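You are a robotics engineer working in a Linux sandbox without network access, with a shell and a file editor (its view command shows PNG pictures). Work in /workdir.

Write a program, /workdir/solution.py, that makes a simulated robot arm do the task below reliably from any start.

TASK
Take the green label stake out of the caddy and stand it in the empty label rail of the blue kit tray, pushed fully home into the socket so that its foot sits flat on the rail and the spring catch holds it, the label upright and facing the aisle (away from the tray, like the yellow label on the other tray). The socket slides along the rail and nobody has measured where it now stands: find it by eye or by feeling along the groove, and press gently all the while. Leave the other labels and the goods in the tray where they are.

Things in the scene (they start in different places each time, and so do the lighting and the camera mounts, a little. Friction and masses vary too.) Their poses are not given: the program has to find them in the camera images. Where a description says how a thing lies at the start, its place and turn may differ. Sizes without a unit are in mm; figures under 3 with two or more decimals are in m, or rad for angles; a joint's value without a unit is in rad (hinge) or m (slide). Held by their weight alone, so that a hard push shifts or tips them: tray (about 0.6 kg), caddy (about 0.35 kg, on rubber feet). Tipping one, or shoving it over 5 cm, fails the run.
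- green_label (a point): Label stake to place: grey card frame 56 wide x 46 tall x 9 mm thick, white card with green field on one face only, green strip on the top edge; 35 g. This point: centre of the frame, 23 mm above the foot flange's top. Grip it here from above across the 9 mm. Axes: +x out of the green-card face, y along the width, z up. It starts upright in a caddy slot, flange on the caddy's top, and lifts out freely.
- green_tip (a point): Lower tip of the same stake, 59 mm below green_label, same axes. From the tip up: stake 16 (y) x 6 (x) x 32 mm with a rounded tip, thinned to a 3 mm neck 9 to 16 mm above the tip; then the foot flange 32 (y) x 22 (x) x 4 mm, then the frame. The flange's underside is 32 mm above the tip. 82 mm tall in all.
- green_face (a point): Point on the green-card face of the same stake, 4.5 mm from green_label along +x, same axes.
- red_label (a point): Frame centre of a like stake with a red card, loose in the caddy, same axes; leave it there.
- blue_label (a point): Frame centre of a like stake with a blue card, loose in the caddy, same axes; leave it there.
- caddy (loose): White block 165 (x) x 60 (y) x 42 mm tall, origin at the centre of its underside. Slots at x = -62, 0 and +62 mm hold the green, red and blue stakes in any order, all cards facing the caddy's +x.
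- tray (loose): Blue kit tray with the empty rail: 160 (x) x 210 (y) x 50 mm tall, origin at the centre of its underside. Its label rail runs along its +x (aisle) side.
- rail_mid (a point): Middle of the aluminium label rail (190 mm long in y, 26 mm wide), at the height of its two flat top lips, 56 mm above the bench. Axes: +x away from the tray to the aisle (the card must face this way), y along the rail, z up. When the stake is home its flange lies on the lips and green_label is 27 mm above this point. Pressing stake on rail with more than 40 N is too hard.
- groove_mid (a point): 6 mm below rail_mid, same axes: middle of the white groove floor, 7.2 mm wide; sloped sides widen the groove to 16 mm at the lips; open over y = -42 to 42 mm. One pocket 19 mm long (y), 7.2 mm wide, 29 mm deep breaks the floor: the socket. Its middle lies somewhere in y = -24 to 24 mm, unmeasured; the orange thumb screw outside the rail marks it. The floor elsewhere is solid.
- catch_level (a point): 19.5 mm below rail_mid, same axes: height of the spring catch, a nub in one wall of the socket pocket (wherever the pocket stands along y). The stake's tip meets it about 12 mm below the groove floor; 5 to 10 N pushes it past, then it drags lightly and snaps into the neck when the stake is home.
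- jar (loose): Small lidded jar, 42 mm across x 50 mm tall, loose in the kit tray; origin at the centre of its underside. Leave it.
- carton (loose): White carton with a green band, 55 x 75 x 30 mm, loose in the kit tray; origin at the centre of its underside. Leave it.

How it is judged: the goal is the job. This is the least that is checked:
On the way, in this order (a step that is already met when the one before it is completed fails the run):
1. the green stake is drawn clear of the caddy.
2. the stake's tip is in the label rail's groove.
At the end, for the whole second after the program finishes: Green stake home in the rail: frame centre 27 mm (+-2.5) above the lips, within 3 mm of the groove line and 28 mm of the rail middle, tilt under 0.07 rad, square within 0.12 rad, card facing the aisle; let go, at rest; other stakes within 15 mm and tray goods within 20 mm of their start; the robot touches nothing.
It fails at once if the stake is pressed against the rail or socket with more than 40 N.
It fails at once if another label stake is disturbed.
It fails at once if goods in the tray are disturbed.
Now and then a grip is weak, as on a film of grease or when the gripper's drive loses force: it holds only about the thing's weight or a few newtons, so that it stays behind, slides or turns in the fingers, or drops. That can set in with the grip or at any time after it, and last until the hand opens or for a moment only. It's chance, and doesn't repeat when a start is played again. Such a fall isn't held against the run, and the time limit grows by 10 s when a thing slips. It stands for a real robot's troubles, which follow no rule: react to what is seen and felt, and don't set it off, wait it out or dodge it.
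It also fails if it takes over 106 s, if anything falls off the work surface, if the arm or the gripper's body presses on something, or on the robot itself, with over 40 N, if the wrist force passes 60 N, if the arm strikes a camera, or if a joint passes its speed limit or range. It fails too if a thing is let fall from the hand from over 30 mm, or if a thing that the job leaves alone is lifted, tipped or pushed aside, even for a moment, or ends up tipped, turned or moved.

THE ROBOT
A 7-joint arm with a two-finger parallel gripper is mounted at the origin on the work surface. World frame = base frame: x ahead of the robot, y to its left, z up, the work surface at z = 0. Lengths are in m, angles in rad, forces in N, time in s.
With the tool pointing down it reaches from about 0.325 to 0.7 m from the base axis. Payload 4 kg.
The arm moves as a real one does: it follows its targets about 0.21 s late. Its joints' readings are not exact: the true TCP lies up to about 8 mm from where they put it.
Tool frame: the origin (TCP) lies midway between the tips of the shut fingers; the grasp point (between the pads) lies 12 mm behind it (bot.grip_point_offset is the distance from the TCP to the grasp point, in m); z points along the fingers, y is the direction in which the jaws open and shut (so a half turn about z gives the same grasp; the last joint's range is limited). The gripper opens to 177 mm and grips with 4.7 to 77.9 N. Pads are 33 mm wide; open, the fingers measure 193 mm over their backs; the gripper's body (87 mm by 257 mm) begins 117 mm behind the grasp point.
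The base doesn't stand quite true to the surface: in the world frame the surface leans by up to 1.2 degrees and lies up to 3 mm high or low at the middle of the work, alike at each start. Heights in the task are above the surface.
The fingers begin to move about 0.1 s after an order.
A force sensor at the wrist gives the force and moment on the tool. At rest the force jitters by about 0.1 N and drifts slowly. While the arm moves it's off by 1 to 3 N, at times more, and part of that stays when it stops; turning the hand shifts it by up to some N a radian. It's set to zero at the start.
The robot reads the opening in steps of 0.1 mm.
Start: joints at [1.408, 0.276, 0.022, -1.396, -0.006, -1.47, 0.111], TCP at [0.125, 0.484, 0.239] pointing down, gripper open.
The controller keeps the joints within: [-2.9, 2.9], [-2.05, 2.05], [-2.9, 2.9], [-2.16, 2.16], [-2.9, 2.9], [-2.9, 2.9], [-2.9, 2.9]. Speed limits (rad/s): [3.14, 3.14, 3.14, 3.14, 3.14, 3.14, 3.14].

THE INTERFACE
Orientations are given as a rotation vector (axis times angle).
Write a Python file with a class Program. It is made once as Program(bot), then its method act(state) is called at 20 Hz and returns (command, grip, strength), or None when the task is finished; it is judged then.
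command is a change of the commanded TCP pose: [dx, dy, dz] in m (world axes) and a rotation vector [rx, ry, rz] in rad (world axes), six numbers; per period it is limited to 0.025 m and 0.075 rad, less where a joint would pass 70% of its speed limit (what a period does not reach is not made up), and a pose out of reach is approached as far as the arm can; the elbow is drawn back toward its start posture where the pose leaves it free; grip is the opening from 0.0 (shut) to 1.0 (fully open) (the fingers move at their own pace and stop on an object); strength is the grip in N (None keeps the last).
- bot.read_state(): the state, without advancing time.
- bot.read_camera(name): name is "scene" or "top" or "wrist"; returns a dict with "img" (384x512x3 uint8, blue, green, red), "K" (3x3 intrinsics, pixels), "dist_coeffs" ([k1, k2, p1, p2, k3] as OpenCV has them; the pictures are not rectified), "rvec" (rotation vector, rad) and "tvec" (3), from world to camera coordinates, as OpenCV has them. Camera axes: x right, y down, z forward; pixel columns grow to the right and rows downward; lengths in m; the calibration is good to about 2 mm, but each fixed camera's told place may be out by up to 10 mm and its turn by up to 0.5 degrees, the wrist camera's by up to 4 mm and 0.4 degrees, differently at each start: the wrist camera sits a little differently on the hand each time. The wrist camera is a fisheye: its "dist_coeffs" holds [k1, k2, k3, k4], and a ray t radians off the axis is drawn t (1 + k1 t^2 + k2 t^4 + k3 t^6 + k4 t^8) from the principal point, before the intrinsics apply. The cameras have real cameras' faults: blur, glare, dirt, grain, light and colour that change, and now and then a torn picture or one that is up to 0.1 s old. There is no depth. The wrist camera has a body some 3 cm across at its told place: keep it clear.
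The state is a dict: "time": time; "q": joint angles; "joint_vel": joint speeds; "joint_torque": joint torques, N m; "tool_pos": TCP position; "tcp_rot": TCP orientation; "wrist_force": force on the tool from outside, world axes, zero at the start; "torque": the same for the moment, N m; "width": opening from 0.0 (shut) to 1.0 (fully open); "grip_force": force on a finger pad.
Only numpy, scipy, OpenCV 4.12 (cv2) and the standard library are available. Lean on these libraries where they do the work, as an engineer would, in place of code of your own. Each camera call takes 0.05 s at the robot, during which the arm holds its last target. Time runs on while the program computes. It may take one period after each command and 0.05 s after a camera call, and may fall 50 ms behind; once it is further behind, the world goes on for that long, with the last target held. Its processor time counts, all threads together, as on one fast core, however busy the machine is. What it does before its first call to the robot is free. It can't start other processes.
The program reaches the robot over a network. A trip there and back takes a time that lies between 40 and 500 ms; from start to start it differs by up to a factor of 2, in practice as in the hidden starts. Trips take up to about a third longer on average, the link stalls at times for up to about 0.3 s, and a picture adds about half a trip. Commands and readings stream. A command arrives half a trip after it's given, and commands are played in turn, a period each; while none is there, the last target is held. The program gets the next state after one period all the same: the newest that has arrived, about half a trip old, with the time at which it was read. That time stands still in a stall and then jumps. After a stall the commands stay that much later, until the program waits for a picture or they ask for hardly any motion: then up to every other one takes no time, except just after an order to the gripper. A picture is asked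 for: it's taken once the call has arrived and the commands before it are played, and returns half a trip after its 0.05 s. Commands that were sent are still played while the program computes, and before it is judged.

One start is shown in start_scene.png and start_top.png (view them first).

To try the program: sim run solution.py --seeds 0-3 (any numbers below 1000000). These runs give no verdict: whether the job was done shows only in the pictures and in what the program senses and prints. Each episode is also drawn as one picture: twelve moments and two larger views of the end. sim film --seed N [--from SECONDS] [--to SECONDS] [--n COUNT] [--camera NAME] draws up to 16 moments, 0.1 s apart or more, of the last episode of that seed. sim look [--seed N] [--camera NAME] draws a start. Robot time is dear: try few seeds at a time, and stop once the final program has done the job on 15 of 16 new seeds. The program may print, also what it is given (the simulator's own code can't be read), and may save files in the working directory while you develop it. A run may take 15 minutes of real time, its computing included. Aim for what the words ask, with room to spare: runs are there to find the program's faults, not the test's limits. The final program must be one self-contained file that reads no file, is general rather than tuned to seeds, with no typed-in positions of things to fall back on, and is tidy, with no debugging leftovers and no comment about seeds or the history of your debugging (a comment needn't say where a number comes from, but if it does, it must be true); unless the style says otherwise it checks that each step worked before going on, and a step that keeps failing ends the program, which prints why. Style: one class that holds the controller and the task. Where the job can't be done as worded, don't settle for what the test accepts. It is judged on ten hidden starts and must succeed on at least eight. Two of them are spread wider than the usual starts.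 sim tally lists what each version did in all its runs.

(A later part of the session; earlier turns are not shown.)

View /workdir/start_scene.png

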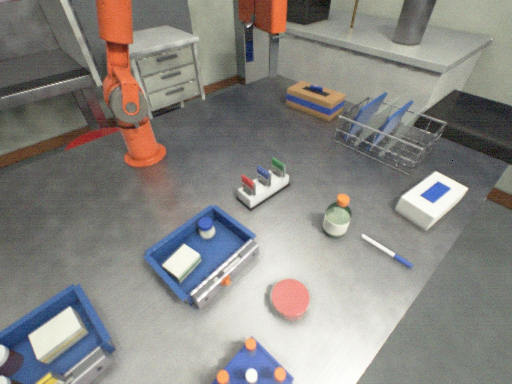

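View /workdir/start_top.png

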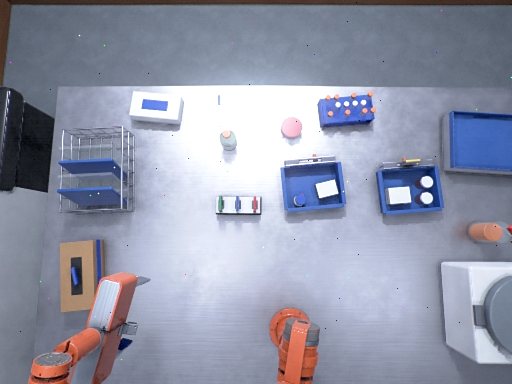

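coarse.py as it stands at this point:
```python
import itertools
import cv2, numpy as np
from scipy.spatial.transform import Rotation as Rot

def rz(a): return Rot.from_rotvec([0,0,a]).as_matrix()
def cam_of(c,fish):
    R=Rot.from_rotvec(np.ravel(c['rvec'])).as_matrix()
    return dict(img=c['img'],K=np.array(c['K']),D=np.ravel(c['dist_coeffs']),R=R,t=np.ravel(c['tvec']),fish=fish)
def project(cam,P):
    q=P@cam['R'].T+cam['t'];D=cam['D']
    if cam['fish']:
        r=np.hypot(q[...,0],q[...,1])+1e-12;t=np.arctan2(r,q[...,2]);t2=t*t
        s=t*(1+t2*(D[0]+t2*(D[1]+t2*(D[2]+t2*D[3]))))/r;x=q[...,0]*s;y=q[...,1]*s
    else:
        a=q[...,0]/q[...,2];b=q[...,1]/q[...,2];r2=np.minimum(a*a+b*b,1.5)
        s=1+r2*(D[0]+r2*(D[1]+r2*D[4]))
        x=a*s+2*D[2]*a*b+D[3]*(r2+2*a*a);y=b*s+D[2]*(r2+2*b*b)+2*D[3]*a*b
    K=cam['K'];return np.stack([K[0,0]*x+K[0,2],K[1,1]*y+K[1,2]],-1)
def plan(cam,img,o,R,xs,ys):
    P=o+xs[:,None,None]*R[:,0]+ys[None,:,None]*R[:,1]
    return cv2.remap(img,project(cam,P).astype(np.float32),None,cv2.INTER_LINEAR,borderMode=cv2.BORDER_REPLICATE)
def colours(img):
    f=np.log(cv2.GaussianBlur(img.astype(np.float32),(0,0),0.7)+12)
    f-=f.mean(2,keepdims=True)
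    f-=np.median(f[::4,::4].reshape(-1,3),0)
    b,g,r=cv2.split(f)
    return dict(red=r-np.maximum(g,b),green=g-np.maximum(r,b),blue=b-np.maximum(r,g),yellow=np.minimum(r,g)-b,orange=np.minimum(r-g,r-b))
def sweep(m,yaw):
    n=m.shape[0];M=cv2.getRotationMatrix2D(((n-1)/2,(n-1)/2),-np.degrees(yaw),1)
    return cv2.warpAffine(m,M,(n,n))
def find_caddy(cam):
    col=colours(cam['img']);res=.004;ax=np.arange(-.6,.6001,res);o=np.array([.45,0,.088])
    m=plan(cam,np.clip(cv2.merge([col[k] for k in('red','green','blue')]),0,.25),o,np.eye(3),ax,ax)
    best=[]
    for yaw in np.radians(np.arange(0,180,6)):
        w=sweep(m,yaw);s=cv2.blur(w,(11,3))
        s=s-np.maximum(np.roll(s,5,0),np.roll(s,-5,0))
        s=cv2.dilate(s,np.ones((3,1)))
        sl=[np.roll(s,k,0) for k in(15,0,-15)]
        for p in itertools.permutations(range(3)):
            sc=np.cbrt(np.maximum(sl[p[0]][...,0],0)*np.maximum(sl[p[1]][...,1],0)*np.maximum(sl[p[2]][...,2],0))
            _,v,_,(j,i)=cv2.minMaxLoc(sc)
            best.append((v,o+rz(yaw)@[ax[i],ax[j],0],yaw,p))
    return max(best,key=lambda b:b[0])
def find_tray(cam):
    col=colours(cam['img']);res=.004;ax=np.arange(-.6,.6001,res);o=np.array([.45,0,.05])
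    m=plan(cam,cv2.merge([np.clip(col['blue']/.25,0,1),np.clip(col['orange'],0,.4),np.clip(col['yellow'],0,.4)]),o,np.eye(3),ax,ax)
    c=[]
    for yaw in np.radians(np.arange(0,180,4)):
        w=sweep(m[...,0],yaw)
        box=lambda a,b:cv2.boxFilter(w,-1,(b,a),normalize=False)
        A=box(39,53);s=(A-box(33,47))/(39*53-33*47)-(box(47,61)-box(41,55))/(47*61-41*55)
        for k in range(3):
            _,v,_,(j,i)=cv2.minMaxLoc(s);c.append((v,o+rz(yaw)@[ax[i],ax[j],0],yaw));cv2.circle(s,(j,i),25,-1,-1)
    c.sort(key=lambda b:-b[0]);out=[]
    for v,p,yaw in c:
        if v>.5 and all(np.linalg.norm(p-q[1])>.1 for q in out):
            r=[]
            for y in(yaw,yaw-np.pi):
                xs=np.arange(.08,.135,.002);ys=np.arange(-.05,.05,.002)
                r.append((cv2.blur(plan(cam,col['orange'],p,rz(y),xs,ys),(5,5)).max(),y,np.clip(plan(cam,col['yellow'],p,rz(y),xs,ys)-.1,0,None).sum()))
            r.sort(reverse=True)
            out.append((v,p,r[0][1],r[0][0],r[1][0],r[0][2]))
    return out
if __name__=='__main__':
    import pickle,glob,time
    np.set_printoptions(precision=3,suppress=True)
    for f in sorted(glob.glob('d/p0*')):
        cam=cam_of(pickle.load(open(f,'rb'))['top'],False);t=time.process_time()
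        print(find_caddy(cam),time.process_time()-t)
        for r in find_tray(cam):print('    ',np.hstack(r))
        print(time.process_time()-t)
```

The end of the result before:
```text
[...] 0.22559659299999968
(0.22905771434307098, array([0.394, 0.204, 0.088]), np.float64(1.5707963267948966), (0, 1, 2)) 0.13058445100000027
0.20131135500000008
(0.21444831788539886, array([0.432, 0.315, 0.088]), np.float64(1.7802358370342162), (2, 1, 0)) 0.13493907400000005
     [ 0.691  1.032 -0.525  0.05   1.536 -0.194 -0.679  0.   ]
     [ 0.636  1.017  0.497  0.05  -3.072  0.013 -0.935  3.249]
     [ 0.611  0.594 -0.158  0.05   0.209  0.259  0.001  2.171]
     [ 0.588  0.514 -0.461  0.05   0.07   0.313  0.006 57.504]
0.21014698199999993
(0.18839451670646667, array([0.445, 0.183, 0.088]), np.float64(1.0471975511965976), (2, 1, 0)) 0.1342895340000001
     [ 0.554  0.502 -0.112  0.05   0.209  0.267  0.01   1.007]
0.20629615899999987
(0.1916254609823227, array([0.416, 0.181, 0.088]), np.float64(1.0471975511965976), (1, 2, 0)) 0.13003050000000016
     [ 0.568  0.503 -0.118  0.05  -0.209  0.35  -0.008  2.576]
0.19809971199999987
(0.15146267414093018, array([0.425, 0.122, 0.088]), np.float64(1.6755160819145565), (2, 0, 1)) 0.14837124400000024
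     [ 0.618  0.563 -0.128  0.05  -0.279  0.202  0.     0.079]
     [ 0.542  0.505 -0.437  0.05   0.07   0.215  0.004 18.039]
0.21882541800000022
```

```bash
cd /workdir; sed -i 's|(box(47,61)-box(41,55))/(47\*61-41\*55)|(box(49,65)-box(43,57))/(49*65-43*57)|; s|A=box(39,53);s=(A-box(33,47))/(39\*53-33\*47)|A=box(41,55);s=(A-box(35,49))/(41*55-35*49)|' coarse.py; python3 coarse.py | grep -v '^[(0]'
cat > p1.py <<'E'
import sys; 
exec(open('/workdir/coarse.py').read().split("if __name__")[0])
E

```

```text
     [ 0.753  0.603 -0.048  0.05  -0.279  0.28  -0.004  1.577]
     [ 0.671  0.517 -0.444  0.05   0.07   0.315  0.001 54.751]
     [ 0.782  0.499 -0.06   0.05  -0.279  0.271  0.022  2.149]
     [ 0.646  0.521 -0.448  0.05   0.07   0.298  0.032 52.661]
     [ 0.81   0.491 -0.055  0.05   0.279  0.293 -0.014  1.056]
     [ 0.682  0.508 -0.425  0.05   0.07   0.279 -0.018 44.136]
     [ 0.749  0.491 -0.121  0.05   0.07   0.3    0.007  2.223]
     [ 0.636  0.514 -0.457  0.05   0.07   0.285  0.009 38.663]
     [ 0.77   0.515 -0.181  0.05  -0.279  0.248 -0.011  0.632]
     [ 0.746  0.501 -0.442  0.05   0.07   0.311 -0.004 50.072]
     [ 0.78   0.43  -0.026  0.05  -0.14   0.319 -0.014  2.716]
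     [ 0.632  0.509 -0.445  0.05   0.07   0.313 -0.015 47.616]
     [ 0.789  0.586 -0.178  0.05  -0.07   0.272  0.002  1.833]
     [ 0.704  0.513 -0.449  0.05   0.07   0.274  0.009 47.262]
     [ 0.743  0.579 -0.147  0.05  -0.14   0.275 -0.002  1.041]
     [ 0.698  0.513 -0.445  0.05   0.07   0.313  0.005 43.106]
     [ 0.803  0.592 -0.15   0.05   0.14   0.257  0.001  2.165]
     [ 0.744  0.514 -0.453  0.05   0.07   0.313  0.006 55.98 ]
     [ 0.639  1.032 -0.521  0.05   1.536 -0.182 -0.679  0.   ]
     [ 0.598  1.017  0.493  0.05  -3.072  0.013 -0.93   3.072]
     [ 0.503  1.044  0.173  0.05   1.606 -0.69  -0.712  0.   ]
     [ 0.792  0.503 -0.118  0.05   0.14   0.267  0.009  1.01 ]
     [ 0.703  0.521 -0.44   0.05   0.07   0.306  0.011 26.988]
     [ 0.81   0.502 -0.121  0.05  -0.209  0.35  -0.008  2.576]
     [ 0.685  0.509 -0.441  0.05   0.07   0.349 -0.006 63.941]
     [ 0.825  0.567 -0.129  0.05  -0.279  0.202  0.001  0.079]
     [ 0.78   0.505 -0.445  0.05   0.07   0.215  0.008 20.256]
```

```bash
cd /workdir; python3 - <<'E'
src=open('coarse.py').read().split("if __name__")[0]
src+='''
import pickle,os,time
def down(h): return Rot.from_matrix(rz(h)@np.diag([1.,-1,-1]))
class Program:
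    def __init__(s,bot):
        s.bot=bot;s.g=s.run();s.grip=1.;s.log=[];s.shots=[]
    def act(s,st):
        s.st=st
        c=next(s.g,None)
        s.log.append((st,None if c is None else (s.p.copy(),s.r.as_rotvec())))
        if c is None:
            pickle.dump((s.log,s.shots),open(f'/workdir/d/p1_{int(time.time()*1000)%10**7}.pk','wb'));return None
        return c,s.grip,20
    def move(s,p,r,v=.3):
        p0,r0=s.p.copy(),s.r;dv=(r*r0.inv()).as_rotvec()
        d=np.linalg.norm(p-p0);a=np.linalg.norm(dv)
        n=int(np.ceil(max(1.5*d/v,1.5*a/1.3,np.sqrt(6*d/1.2),.2)/.05))
        for k in range(1,n+1):
            u=k/n;u=u*u*(3-2*u);pn=p0+u*(p-p0);rn=Rot.from_rotvec(u*dv)*r0
            c=np.r_[pn-s.p,(rn*s.r.inv()).as_rotvec()];s.p,s.r=pn,rn
            yield c
    def wait(s,t):
        for _ in range(int(t/.05)): yield np.zeros(6)
    def shot(s,tag):
        yield from s.wait(.5)
        c=s.bot.read_camera('wrist');st=s.bot.read_state();s.shots.append((tag,c,st))
        print(tag,st['time'],np.round((st['tool_pos']-s.p)*1e3,2),np.round((Rot.from_rotvec(st['tcp_rot'])*s.r.inv()).as_rotvec(),4),np.round(st['q'],2),np.round(st['wrist_force'],2))
    def run(s):
        s.p=np.array(s.st['tool_pos']);s.r=Rot.from_rotvec(s.st['tcp_rot'])
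        c=s.bot.read_camera('top');s.shots.append(('top',c,s.st));top=cam_of(c,False)
        v,cp,cy,perm=find_caddy(top);t=min([t for t in find_tray(top) if t[3]>.1],key=lambda t:t[5])
        s.shots.append(('coarse',(cp,cy,perm,t),None))
        yield from s.shot('start')
        h=cy-np.pi/2;s.grip=.25
        g=cp+rz(cy)[:,0]*.062*(perm.index(1)-1)
        yield from s.move(np.r_[cp[:2],.17]+rz(cy)[:,0]*.09,down(h));yield from s.shot('c+')
        yield from s.move(np.r_[cp[:2],.17]-rz(cy)[:,0]*.09,down(h));yield from s.shot('c-')
        yield from s.move(np.r_[g[:2],.11],down(h));yield from s.shot('c0')
        yield from s.move(np.r_[g[:2],.17],down(h))
        rp=t[1]+rz(t[2])[:,0]*.095;h=t[2]+np.pi/2;s.grip=.05
        yield from s.move(np.r_[rp[:2],.17],down(h));yield from s.shot('r0')
        s.grip=.5
        yield from s.move(np.r_[rp[:2],.11]-rz(h)[:,0]*.06,down(h));yield from s.shot('r1')
'''
open('p1.py','w').write(src)
E
sim run p1.py --seeds 0-3; cat > t2.py <<'E'
import pickle,glob,numpy as np,cv2
for k,f in enumerate(sorted(glob.glob('d/p1*'))):
    log,sh=pickle.load(open(f,'rb'));im=[s[1]['img'] for s in sh[2:]]
    cv2.imwrite(f'w{k}.png',np.vstack([np.hstack(im[:3]),np.hstack(im[3:6])]))
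E
python3 t2.py
```

View /workdir/w0.png

View /workdir/w1.png

```text
seed 0: ran (14.2 s, 0.12 s of it while the program computed)
  peaks (forces smoothed over 0.04 s; joint_speed as a share of its limit): {'wrist_N': 1.55, 'joint_speed': 0.39}
  printed:
    start 1.375 [0.11 0.04 0.07] [ 0.0001 -0.0003  0.    ] [ 1.41  0.28  0.03 -1.4  -0.01 -1.47  0.11] [-0.04 -0.13  0.03]
    c+ 4.1167 [ 1.44  0.08 -0.22] [-0.0017  0.001   0.0007] [ 0.86  0.39 -0.2  -1.45  0.08 -1.32  0.45] [ 3.67 -3.33 -0.03]
    c- 6.0083 [ 0.52 -0.89  0.18] [-0.0016  0.0013  0.0017] [ 0.53  0.29 -0.19 -1.58  0.06 -1.28  0.12] [ 3.62 -3.14 -0.19]
    c0 7.6917 [ 0.36 -0.79 -0.02] [-0.002   0.0016  0.0011] [ 0.64  0.35 -0.1  -1.66  0.03 -1.14  0.32] [ 3.99 -3.11 -0.19]
    r0 11.1333 [0.84 0.42 0.29] [-0.0017 -0.0013  0.0033] [-0.11  0.76  0.19 -0.79 -0.14 -1.6  -1.26] [-0.41 -0.37 -0.31]
    r1 12.775 [0.89 0.31 0.31] [-0.0017 -0.0011  0.0023] [-0.18  0.76  0.15 -0.96 -0.11 -1.42 -1.35] [ 0.07  1.03 -0.34]
seed 1: ran (14.9 s, 0.13 s of it while the program computed)
  peaks (forces smoothed over 0.04 s; joint_speed as a share of its limit): {'wrist_N': 1.31, 'joint_speed': 0.5}
  printed:
    start 1.275 [0.1  0.04 0.08] [ 0.0001 -0.0003  0.0001] [ 1.41  0.28  0.03 -1.4  -0.01 -1.47  0.11] [-0.16  0.22  0.07]
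    c+ 4.4417 [ 1.05 -0.3  -1.72] [-0.0012  0.0032  0.0005] [ 0.72  0.83 -0.05 -0.69  0.04 -1.62  1.21] [-5.27  1.48 -0.3 ]
    c- 6.2667 [ 1.51 -0.44  0.13] [ 0.0011 -0.0002  0.0009] [ 0.66  0.43 -0.1  -1.38  0.04 -1.34  1.08] [-5.49  1.83 -0.07]
    c0 7.7417 [ 0.56 -1.15 -0.18] [-0.0008  0.0025  0.0004] [ 0.64  0.51 -0.05 -1.41  0.02 -1.22  1.12] [-4.98  1.5   0.41]
    r0 11.9167 [ 0.59 -1.15  0.3 ] [-0.0015 -0.002   0.0012] [-0.09  0.46  0.21 -1.31 -0.09 -1.38 -1.74] [ 0.89  1.51 -0.13]
    r1 13.4917 [-0.6  -0.94 -0.55] [-0.0011  0.0004  0.0007] [-0.14  0.55  0.14 -1.33 -0.08 -1.27 -1.85] [1.12 1.79 0.3 ]
seed 2: ran (15.54 s, 0.12 s of it while the program computed)
  peaks (forces smoothed over 0.04 s; joint_speed as a share of its limit): {'wrist_N': 1.61, 'joint_speed': 0.41}
  printed:
    start 1.5583 [0.11 0.03 0.08] [ 0.0001 -0.0003  0.    ] [ 1.41  0.28  0.03 -1.4  -0.01 -1.47  0.11] [-0.08 -0.11 -0.11]
    c+ 4.825 [ 1.16 -0.37 -0.63] [-0.0024  0.0018  0.0008] [ 0.69  0.54 -0.12 -1.21  0.06 -1.4   0.26] [-0.72 -0.53 -0.07]
    c- 6.8333 [ 1.32 -0.49  0.75] [-0.0012 -0.0005  0.0017] [ 0.36  0.5  -0.07 -1.26  0.03 -1.38 -0.03] [-0.83 -0.76  0.06]
    c0 8.85 [ 0.37 -0.71  0.16] [-0.0019  0.0011  0.001 ] [ 0.57  0.53  0.   -1.37 -0.   -1.24  0.26] [-0.94 -0.99  0.  ]
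    r0 12.3167 [ 0.89 -0.04  0.29] [-0.003  -0.0011  0.004 ] [-0.12  0.51  0.11 -1.24 -0.06 -1.4  -1.31] [-0.01 -0.29  0.03]
    r1 14.075 [0.86 0.04 0.25] [-0.0017 -0.001   0.0022] [-0.2   0.54  0.07 -1.36 -0.04 -1.25 -1.42] [ 0.02 -0.29 -0.1 ]
seed 3: ran (14.67 s, 0.12 s of it while the program computed)
  peaks (forces smoothed over 0.04 s; joint_speed as a share of its limit): {'wrist_N': 1.59, 'joint_speed': 0.55}
  printed:
    start 1.325 [0.1  0.04 0.07] [ 0.0001 -0.0003  0.0001] [ 1.41  0.28  0.03 -1.4  -0.01 -1.47  0.11] [-0.37 -0.05 -0.07]
    c+ 4.4333 [ 1.13 -0.28 -0.64] [-0.0021  0.0024  0.0009] [ 0.7   0.55 -0.15 -1.19  0.08 -1.41  0.56] [-0.44 -1.42 -0.04]
    c- 6.3 [ 0.54 -0.85  0.17] [-0.0014  0.0016  0.0016] [ 0.42  0.4  -0.13 -1.43  0.05 -1.32  0.28] [ 0.03 -1.05 -0.25]
    c0 8.1667 [ 0.45 -0.63  0.23] [-0.0014  0.0014  0.0011] [ 0.58  0.53 -0.01 -1.38  0.01 -1.24  0.57] [-0.1  -1.44 -0.58]
    r0 11.6333 [ 0.71 -1.07  0.35] [-0.002  -0.002   0.0018] [-0.2   0.5   0.16 -1.25 -0.08 -1.4  -1.69] [-0.69  0.12 -0.44]
    r1 13.25 [ 0.22 -1.09  0.04] [-0.0014 -0.001   0.0003] [-0.27  0.58  0.12 -1.29 -0.07 -1.28 -1.8 ] [-0.51 -0.01 -0.47]
seed 0 drawn, picture: /workdir/pics/film_16_0.png
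seed 1 drawn, picture: /workdir/pics/film_16_1.png
seed 2 drawn, picture: /workdir/pics/film_16_2.png
seed 3 drawn, picture: /workdir/pics/film_16_3.png
4 run
```

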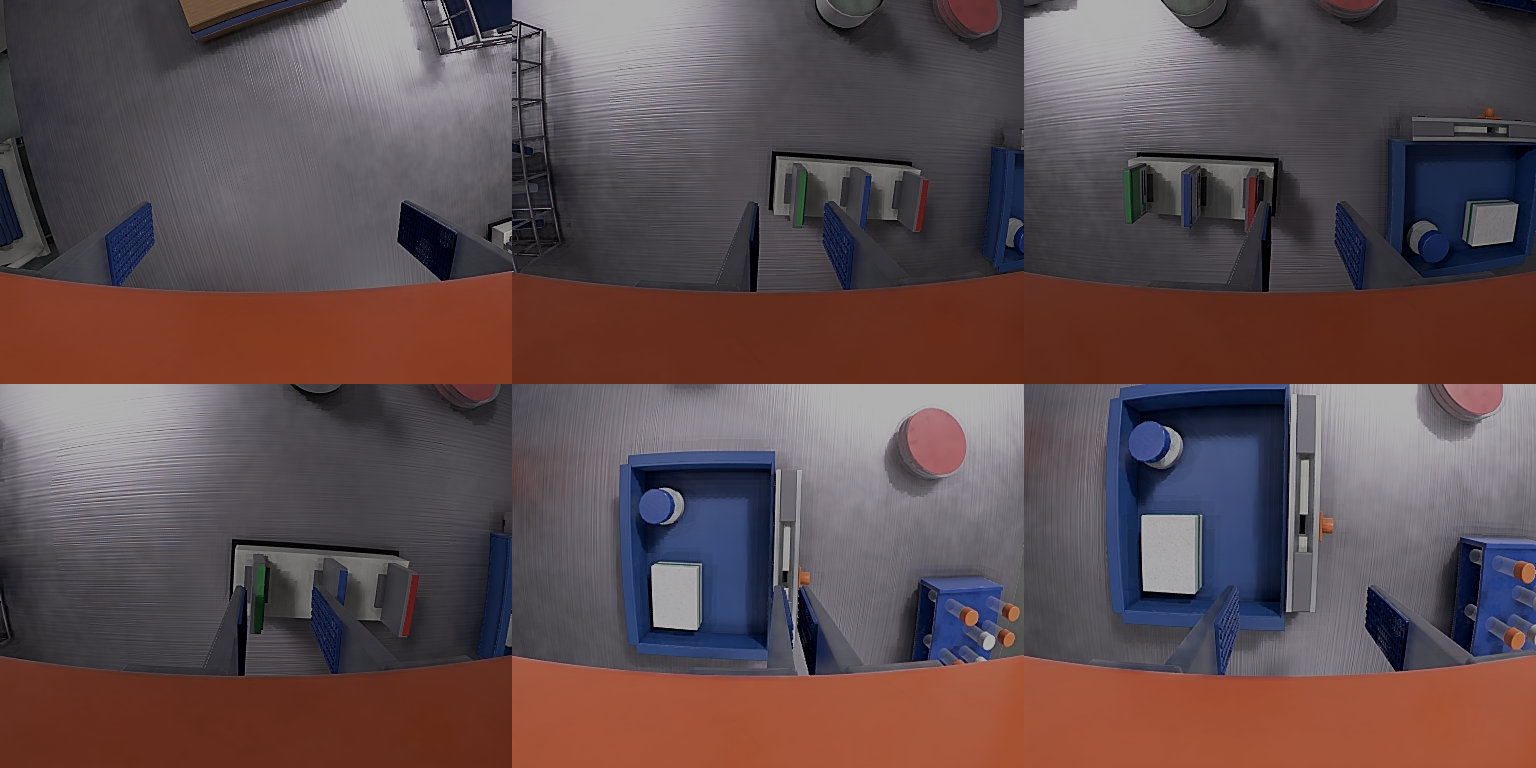

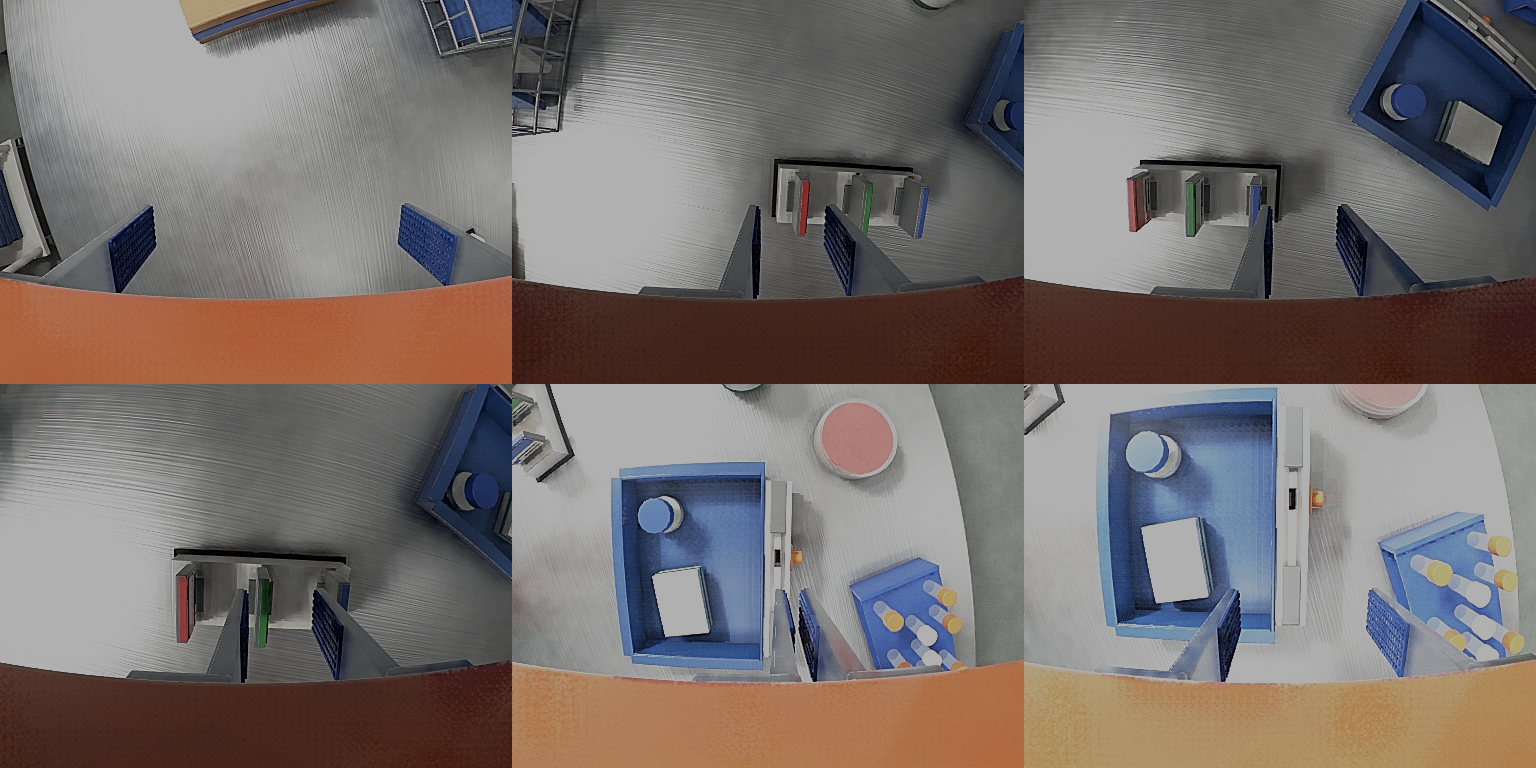

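```bash
cd /workdir; cat > t2.py <<'E'
import pickle,glob,numpy as np,cv2
A=[];B=[]
def z(i,x0,x1,y0,y1,k): 
    c=i[y0:y1,x0:x1].astype(np.float32);c=c*255/np.percentile(c,99.5)
    return cv2.resize(np.clip(c,0,255).astype(np.uint8),None,fx=k,fy=k,interpolation=cv2.INTER_CUBIC)
for k,f in enumerate(sorted(glob.glob('d/p1*'))):
    log,sh=pickle.load(open(f,'rb'));im=[s[1]['img'] for s in sh[2:]]
    A.append(np.hstack([z(im[1],245,445,140,260,3),z(im[2],85,285,140,260,3),z(im[3],200,340,150,270,3)]))
    B.append(z(im[5],230,340,0,260,4))
cv2.imwrite('a.png',np.vstack(A));cv2.imwrite('b.png',np.hstack(B))
E
python3 t2.py
```

View /workdir/a.png

View /workdir/b.png

View /workdir/pics/film_16_0.png

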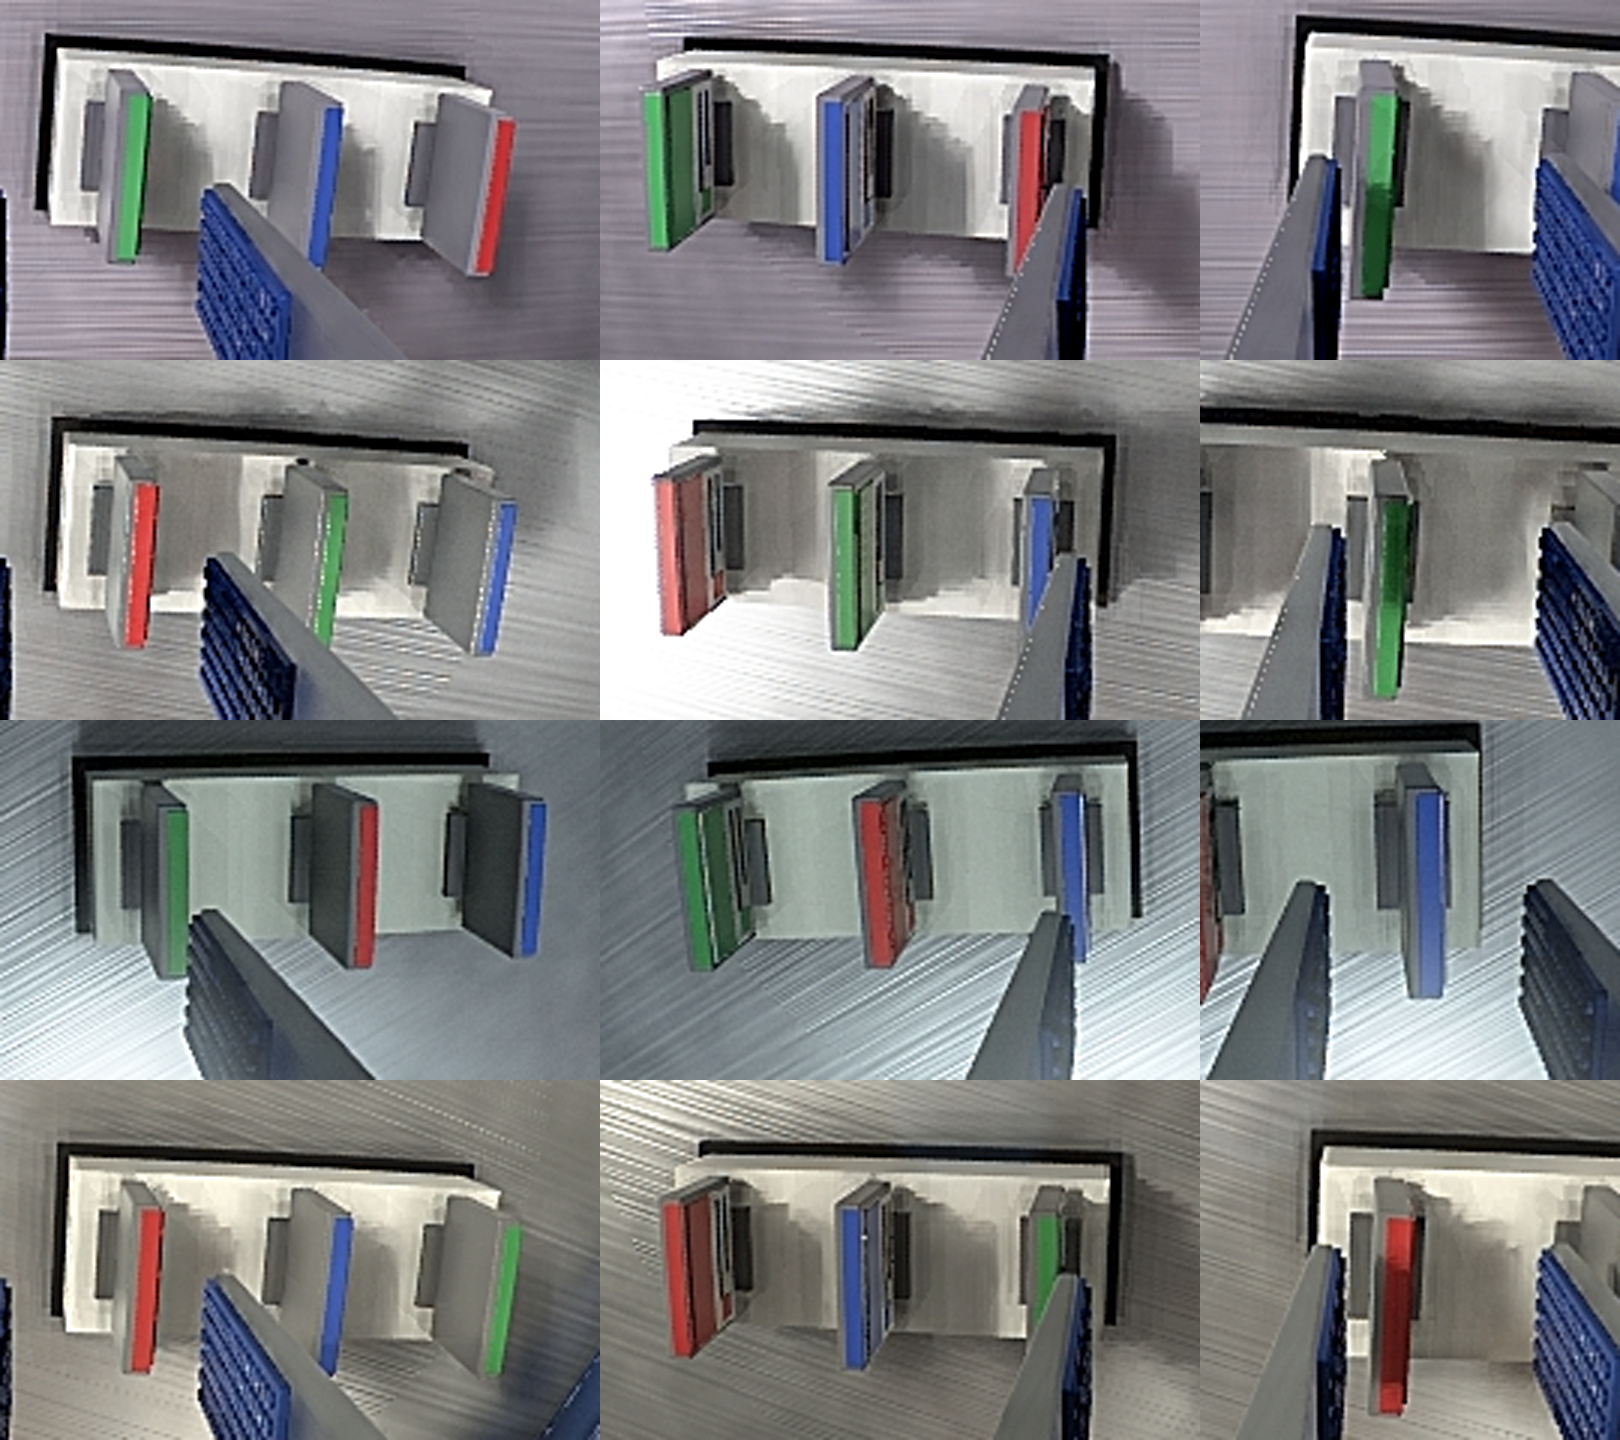

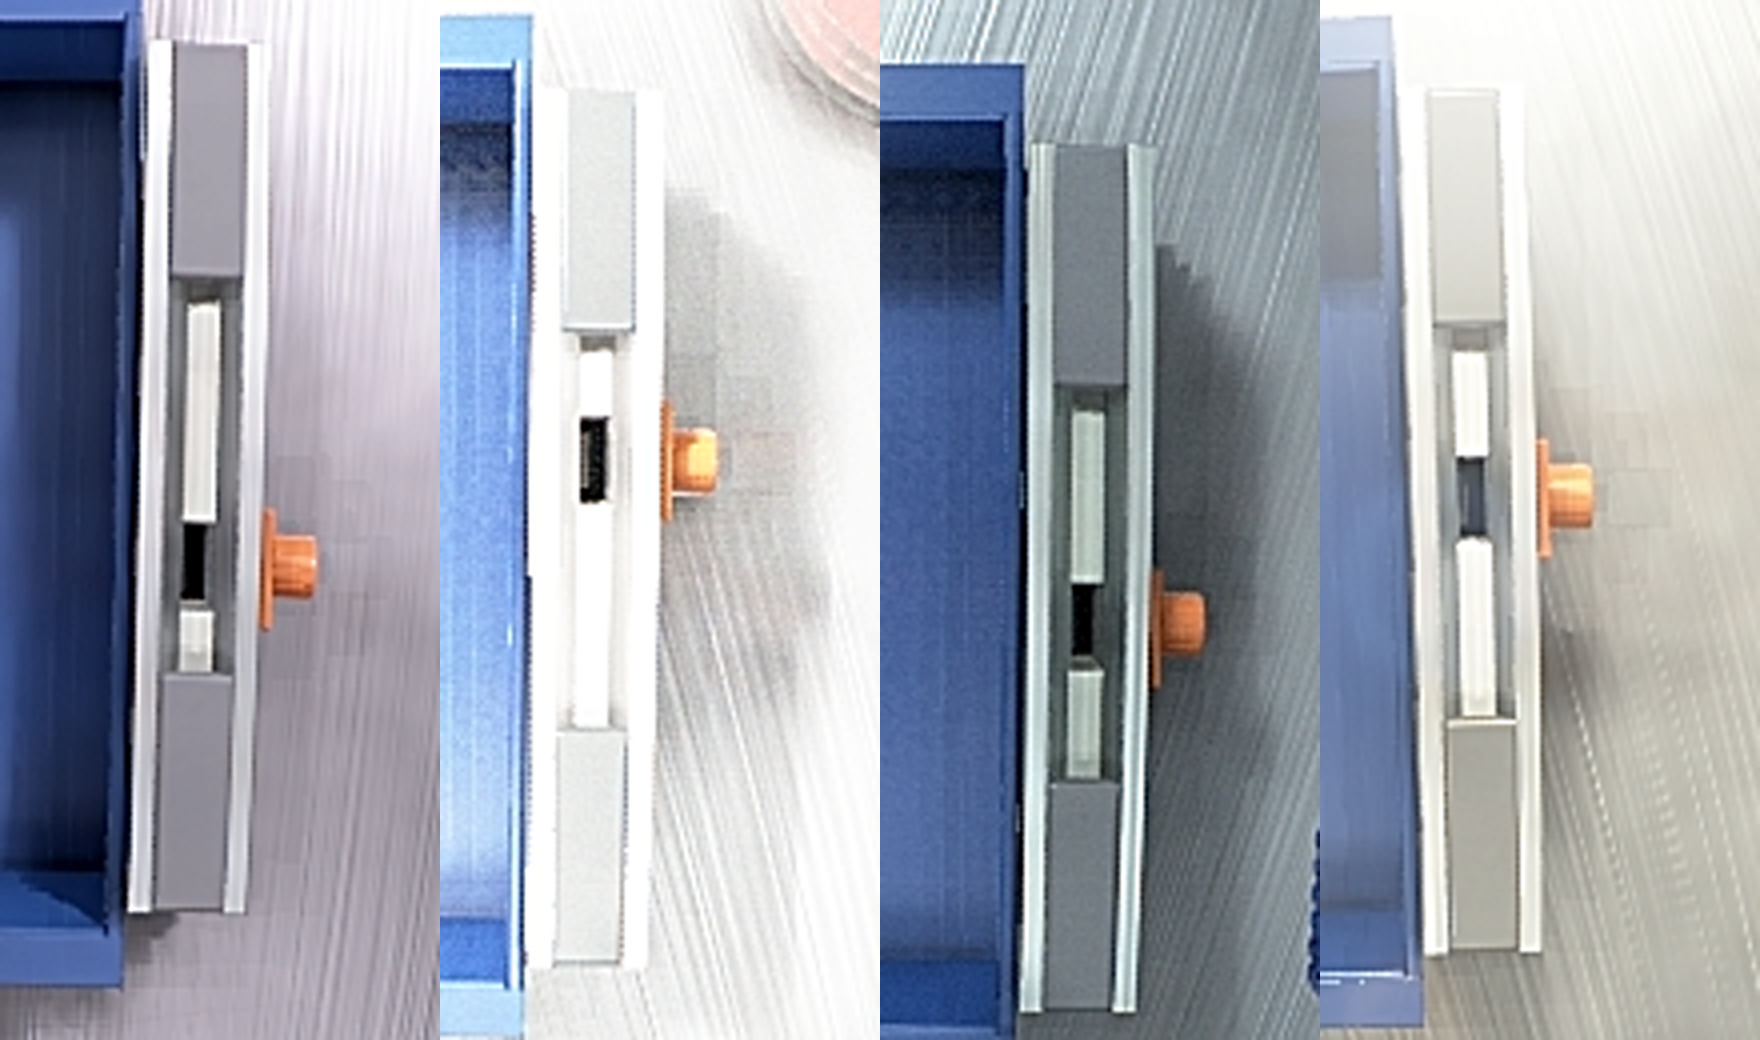

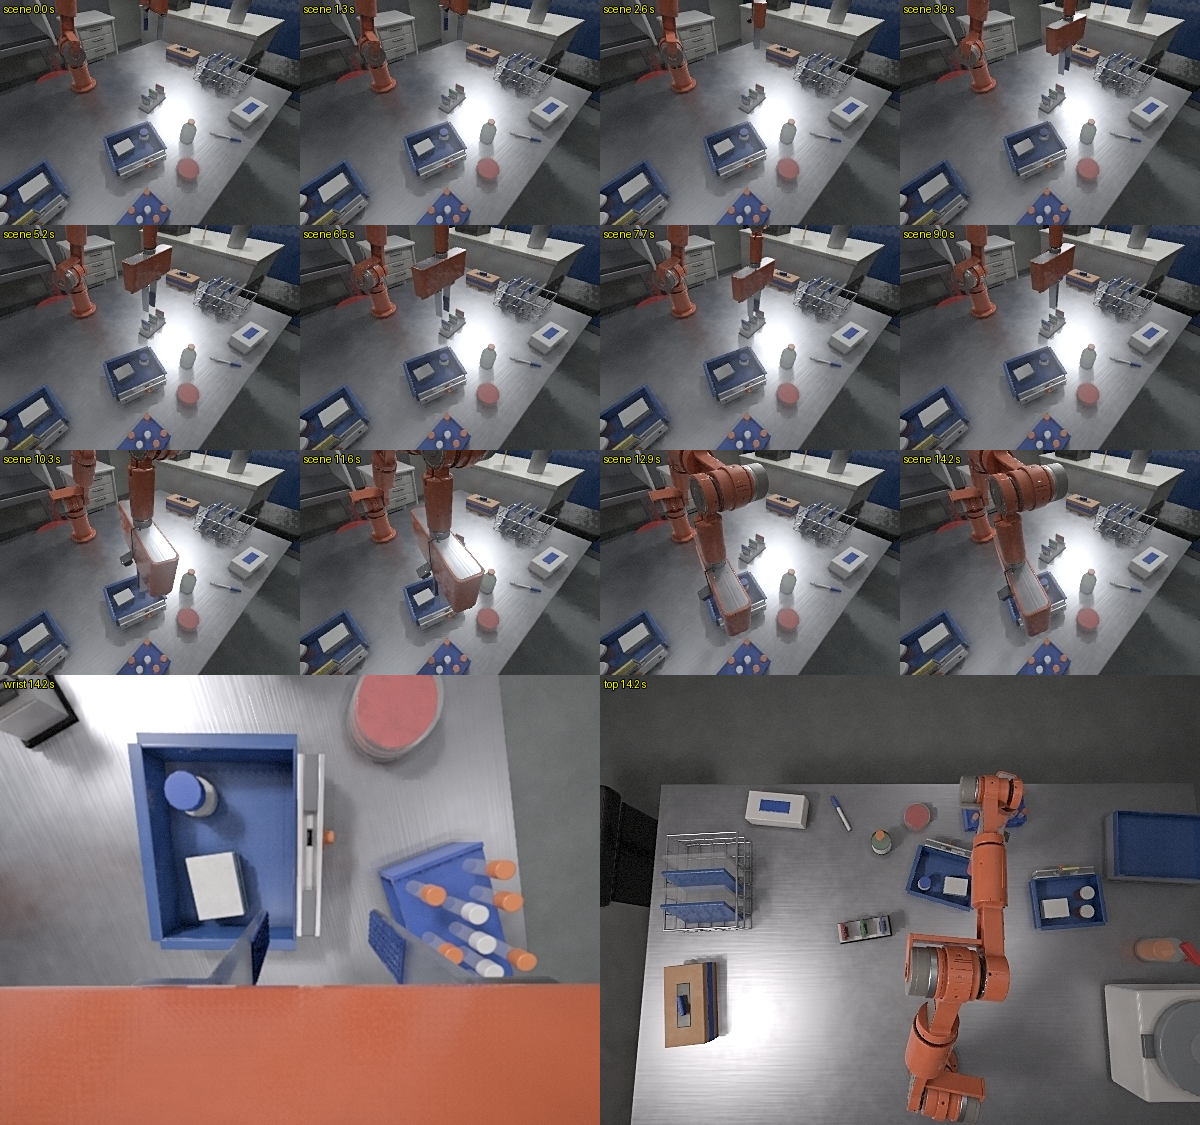

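```bash
cd /workdir; cat > t3.py <<'E'
from coarse import *
import pickle,glob
ims=[]
for f in sorted(glob.glob('d/p0*')):
    o=pickle.load(open(f,'rb'));cam=cam_of(o['wrist'],True);st=o['st'];T=Rot.from_rotvec(st['tcp_rot']).as_matrix()
    img=cv2.resize(cam['img'],None,fx=4,fy=4,interpolation=cv2.INTER_CUBIC);row=[]
    for sg,x0 in((-1,90),(1,385)):
        P=np.array([[.0165,sg*.0885,0],[-.0165,sg*.0885,0],[-.0165,sg*.0885,-.04],[.0165,sg*.0885,-.04]])@T.T+st['tool_pos']
        uv=project(cam,P)*4+1.5
        cv2.polylines(img,[uv.round().astype(np.int32)],True,(0,255,255),1)
        row.append(img[190*4:305*4,x0*4:(x0+85)*4])
    ims.append(np.hstack(row))
cv2.imwrite('a.png',cv2.resize(np.vstack([np.hstack(ims[i:i+3]) for i in range(0,12,3)]),None,fx=.85,fy=.85,interpolation=cv2.INTER_AREA))
B=[]
for f in sorted(glob.glob('d/p1*')):
    log,sh=pickle.load(open(f,'rb'));t=sh[1][1][3]
    cam=cam_of(sh[7][1],True)
    v=plan(cam,cam['img'],np.r_[t[1][:2],.056],rz(t[2]),np.arange(.05,.14,.00025),np.arange(-.135,.135,.00025)).astype(np.float32)
    B.append(np.clip(v*255/np.percentile(v,99.5),0,255).astype(np.uint8))
cv2.imwrite('b.png',np.vstack(B))
E
python3 t3.py
```

View /workdir/a.png

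View /workdir/b.png

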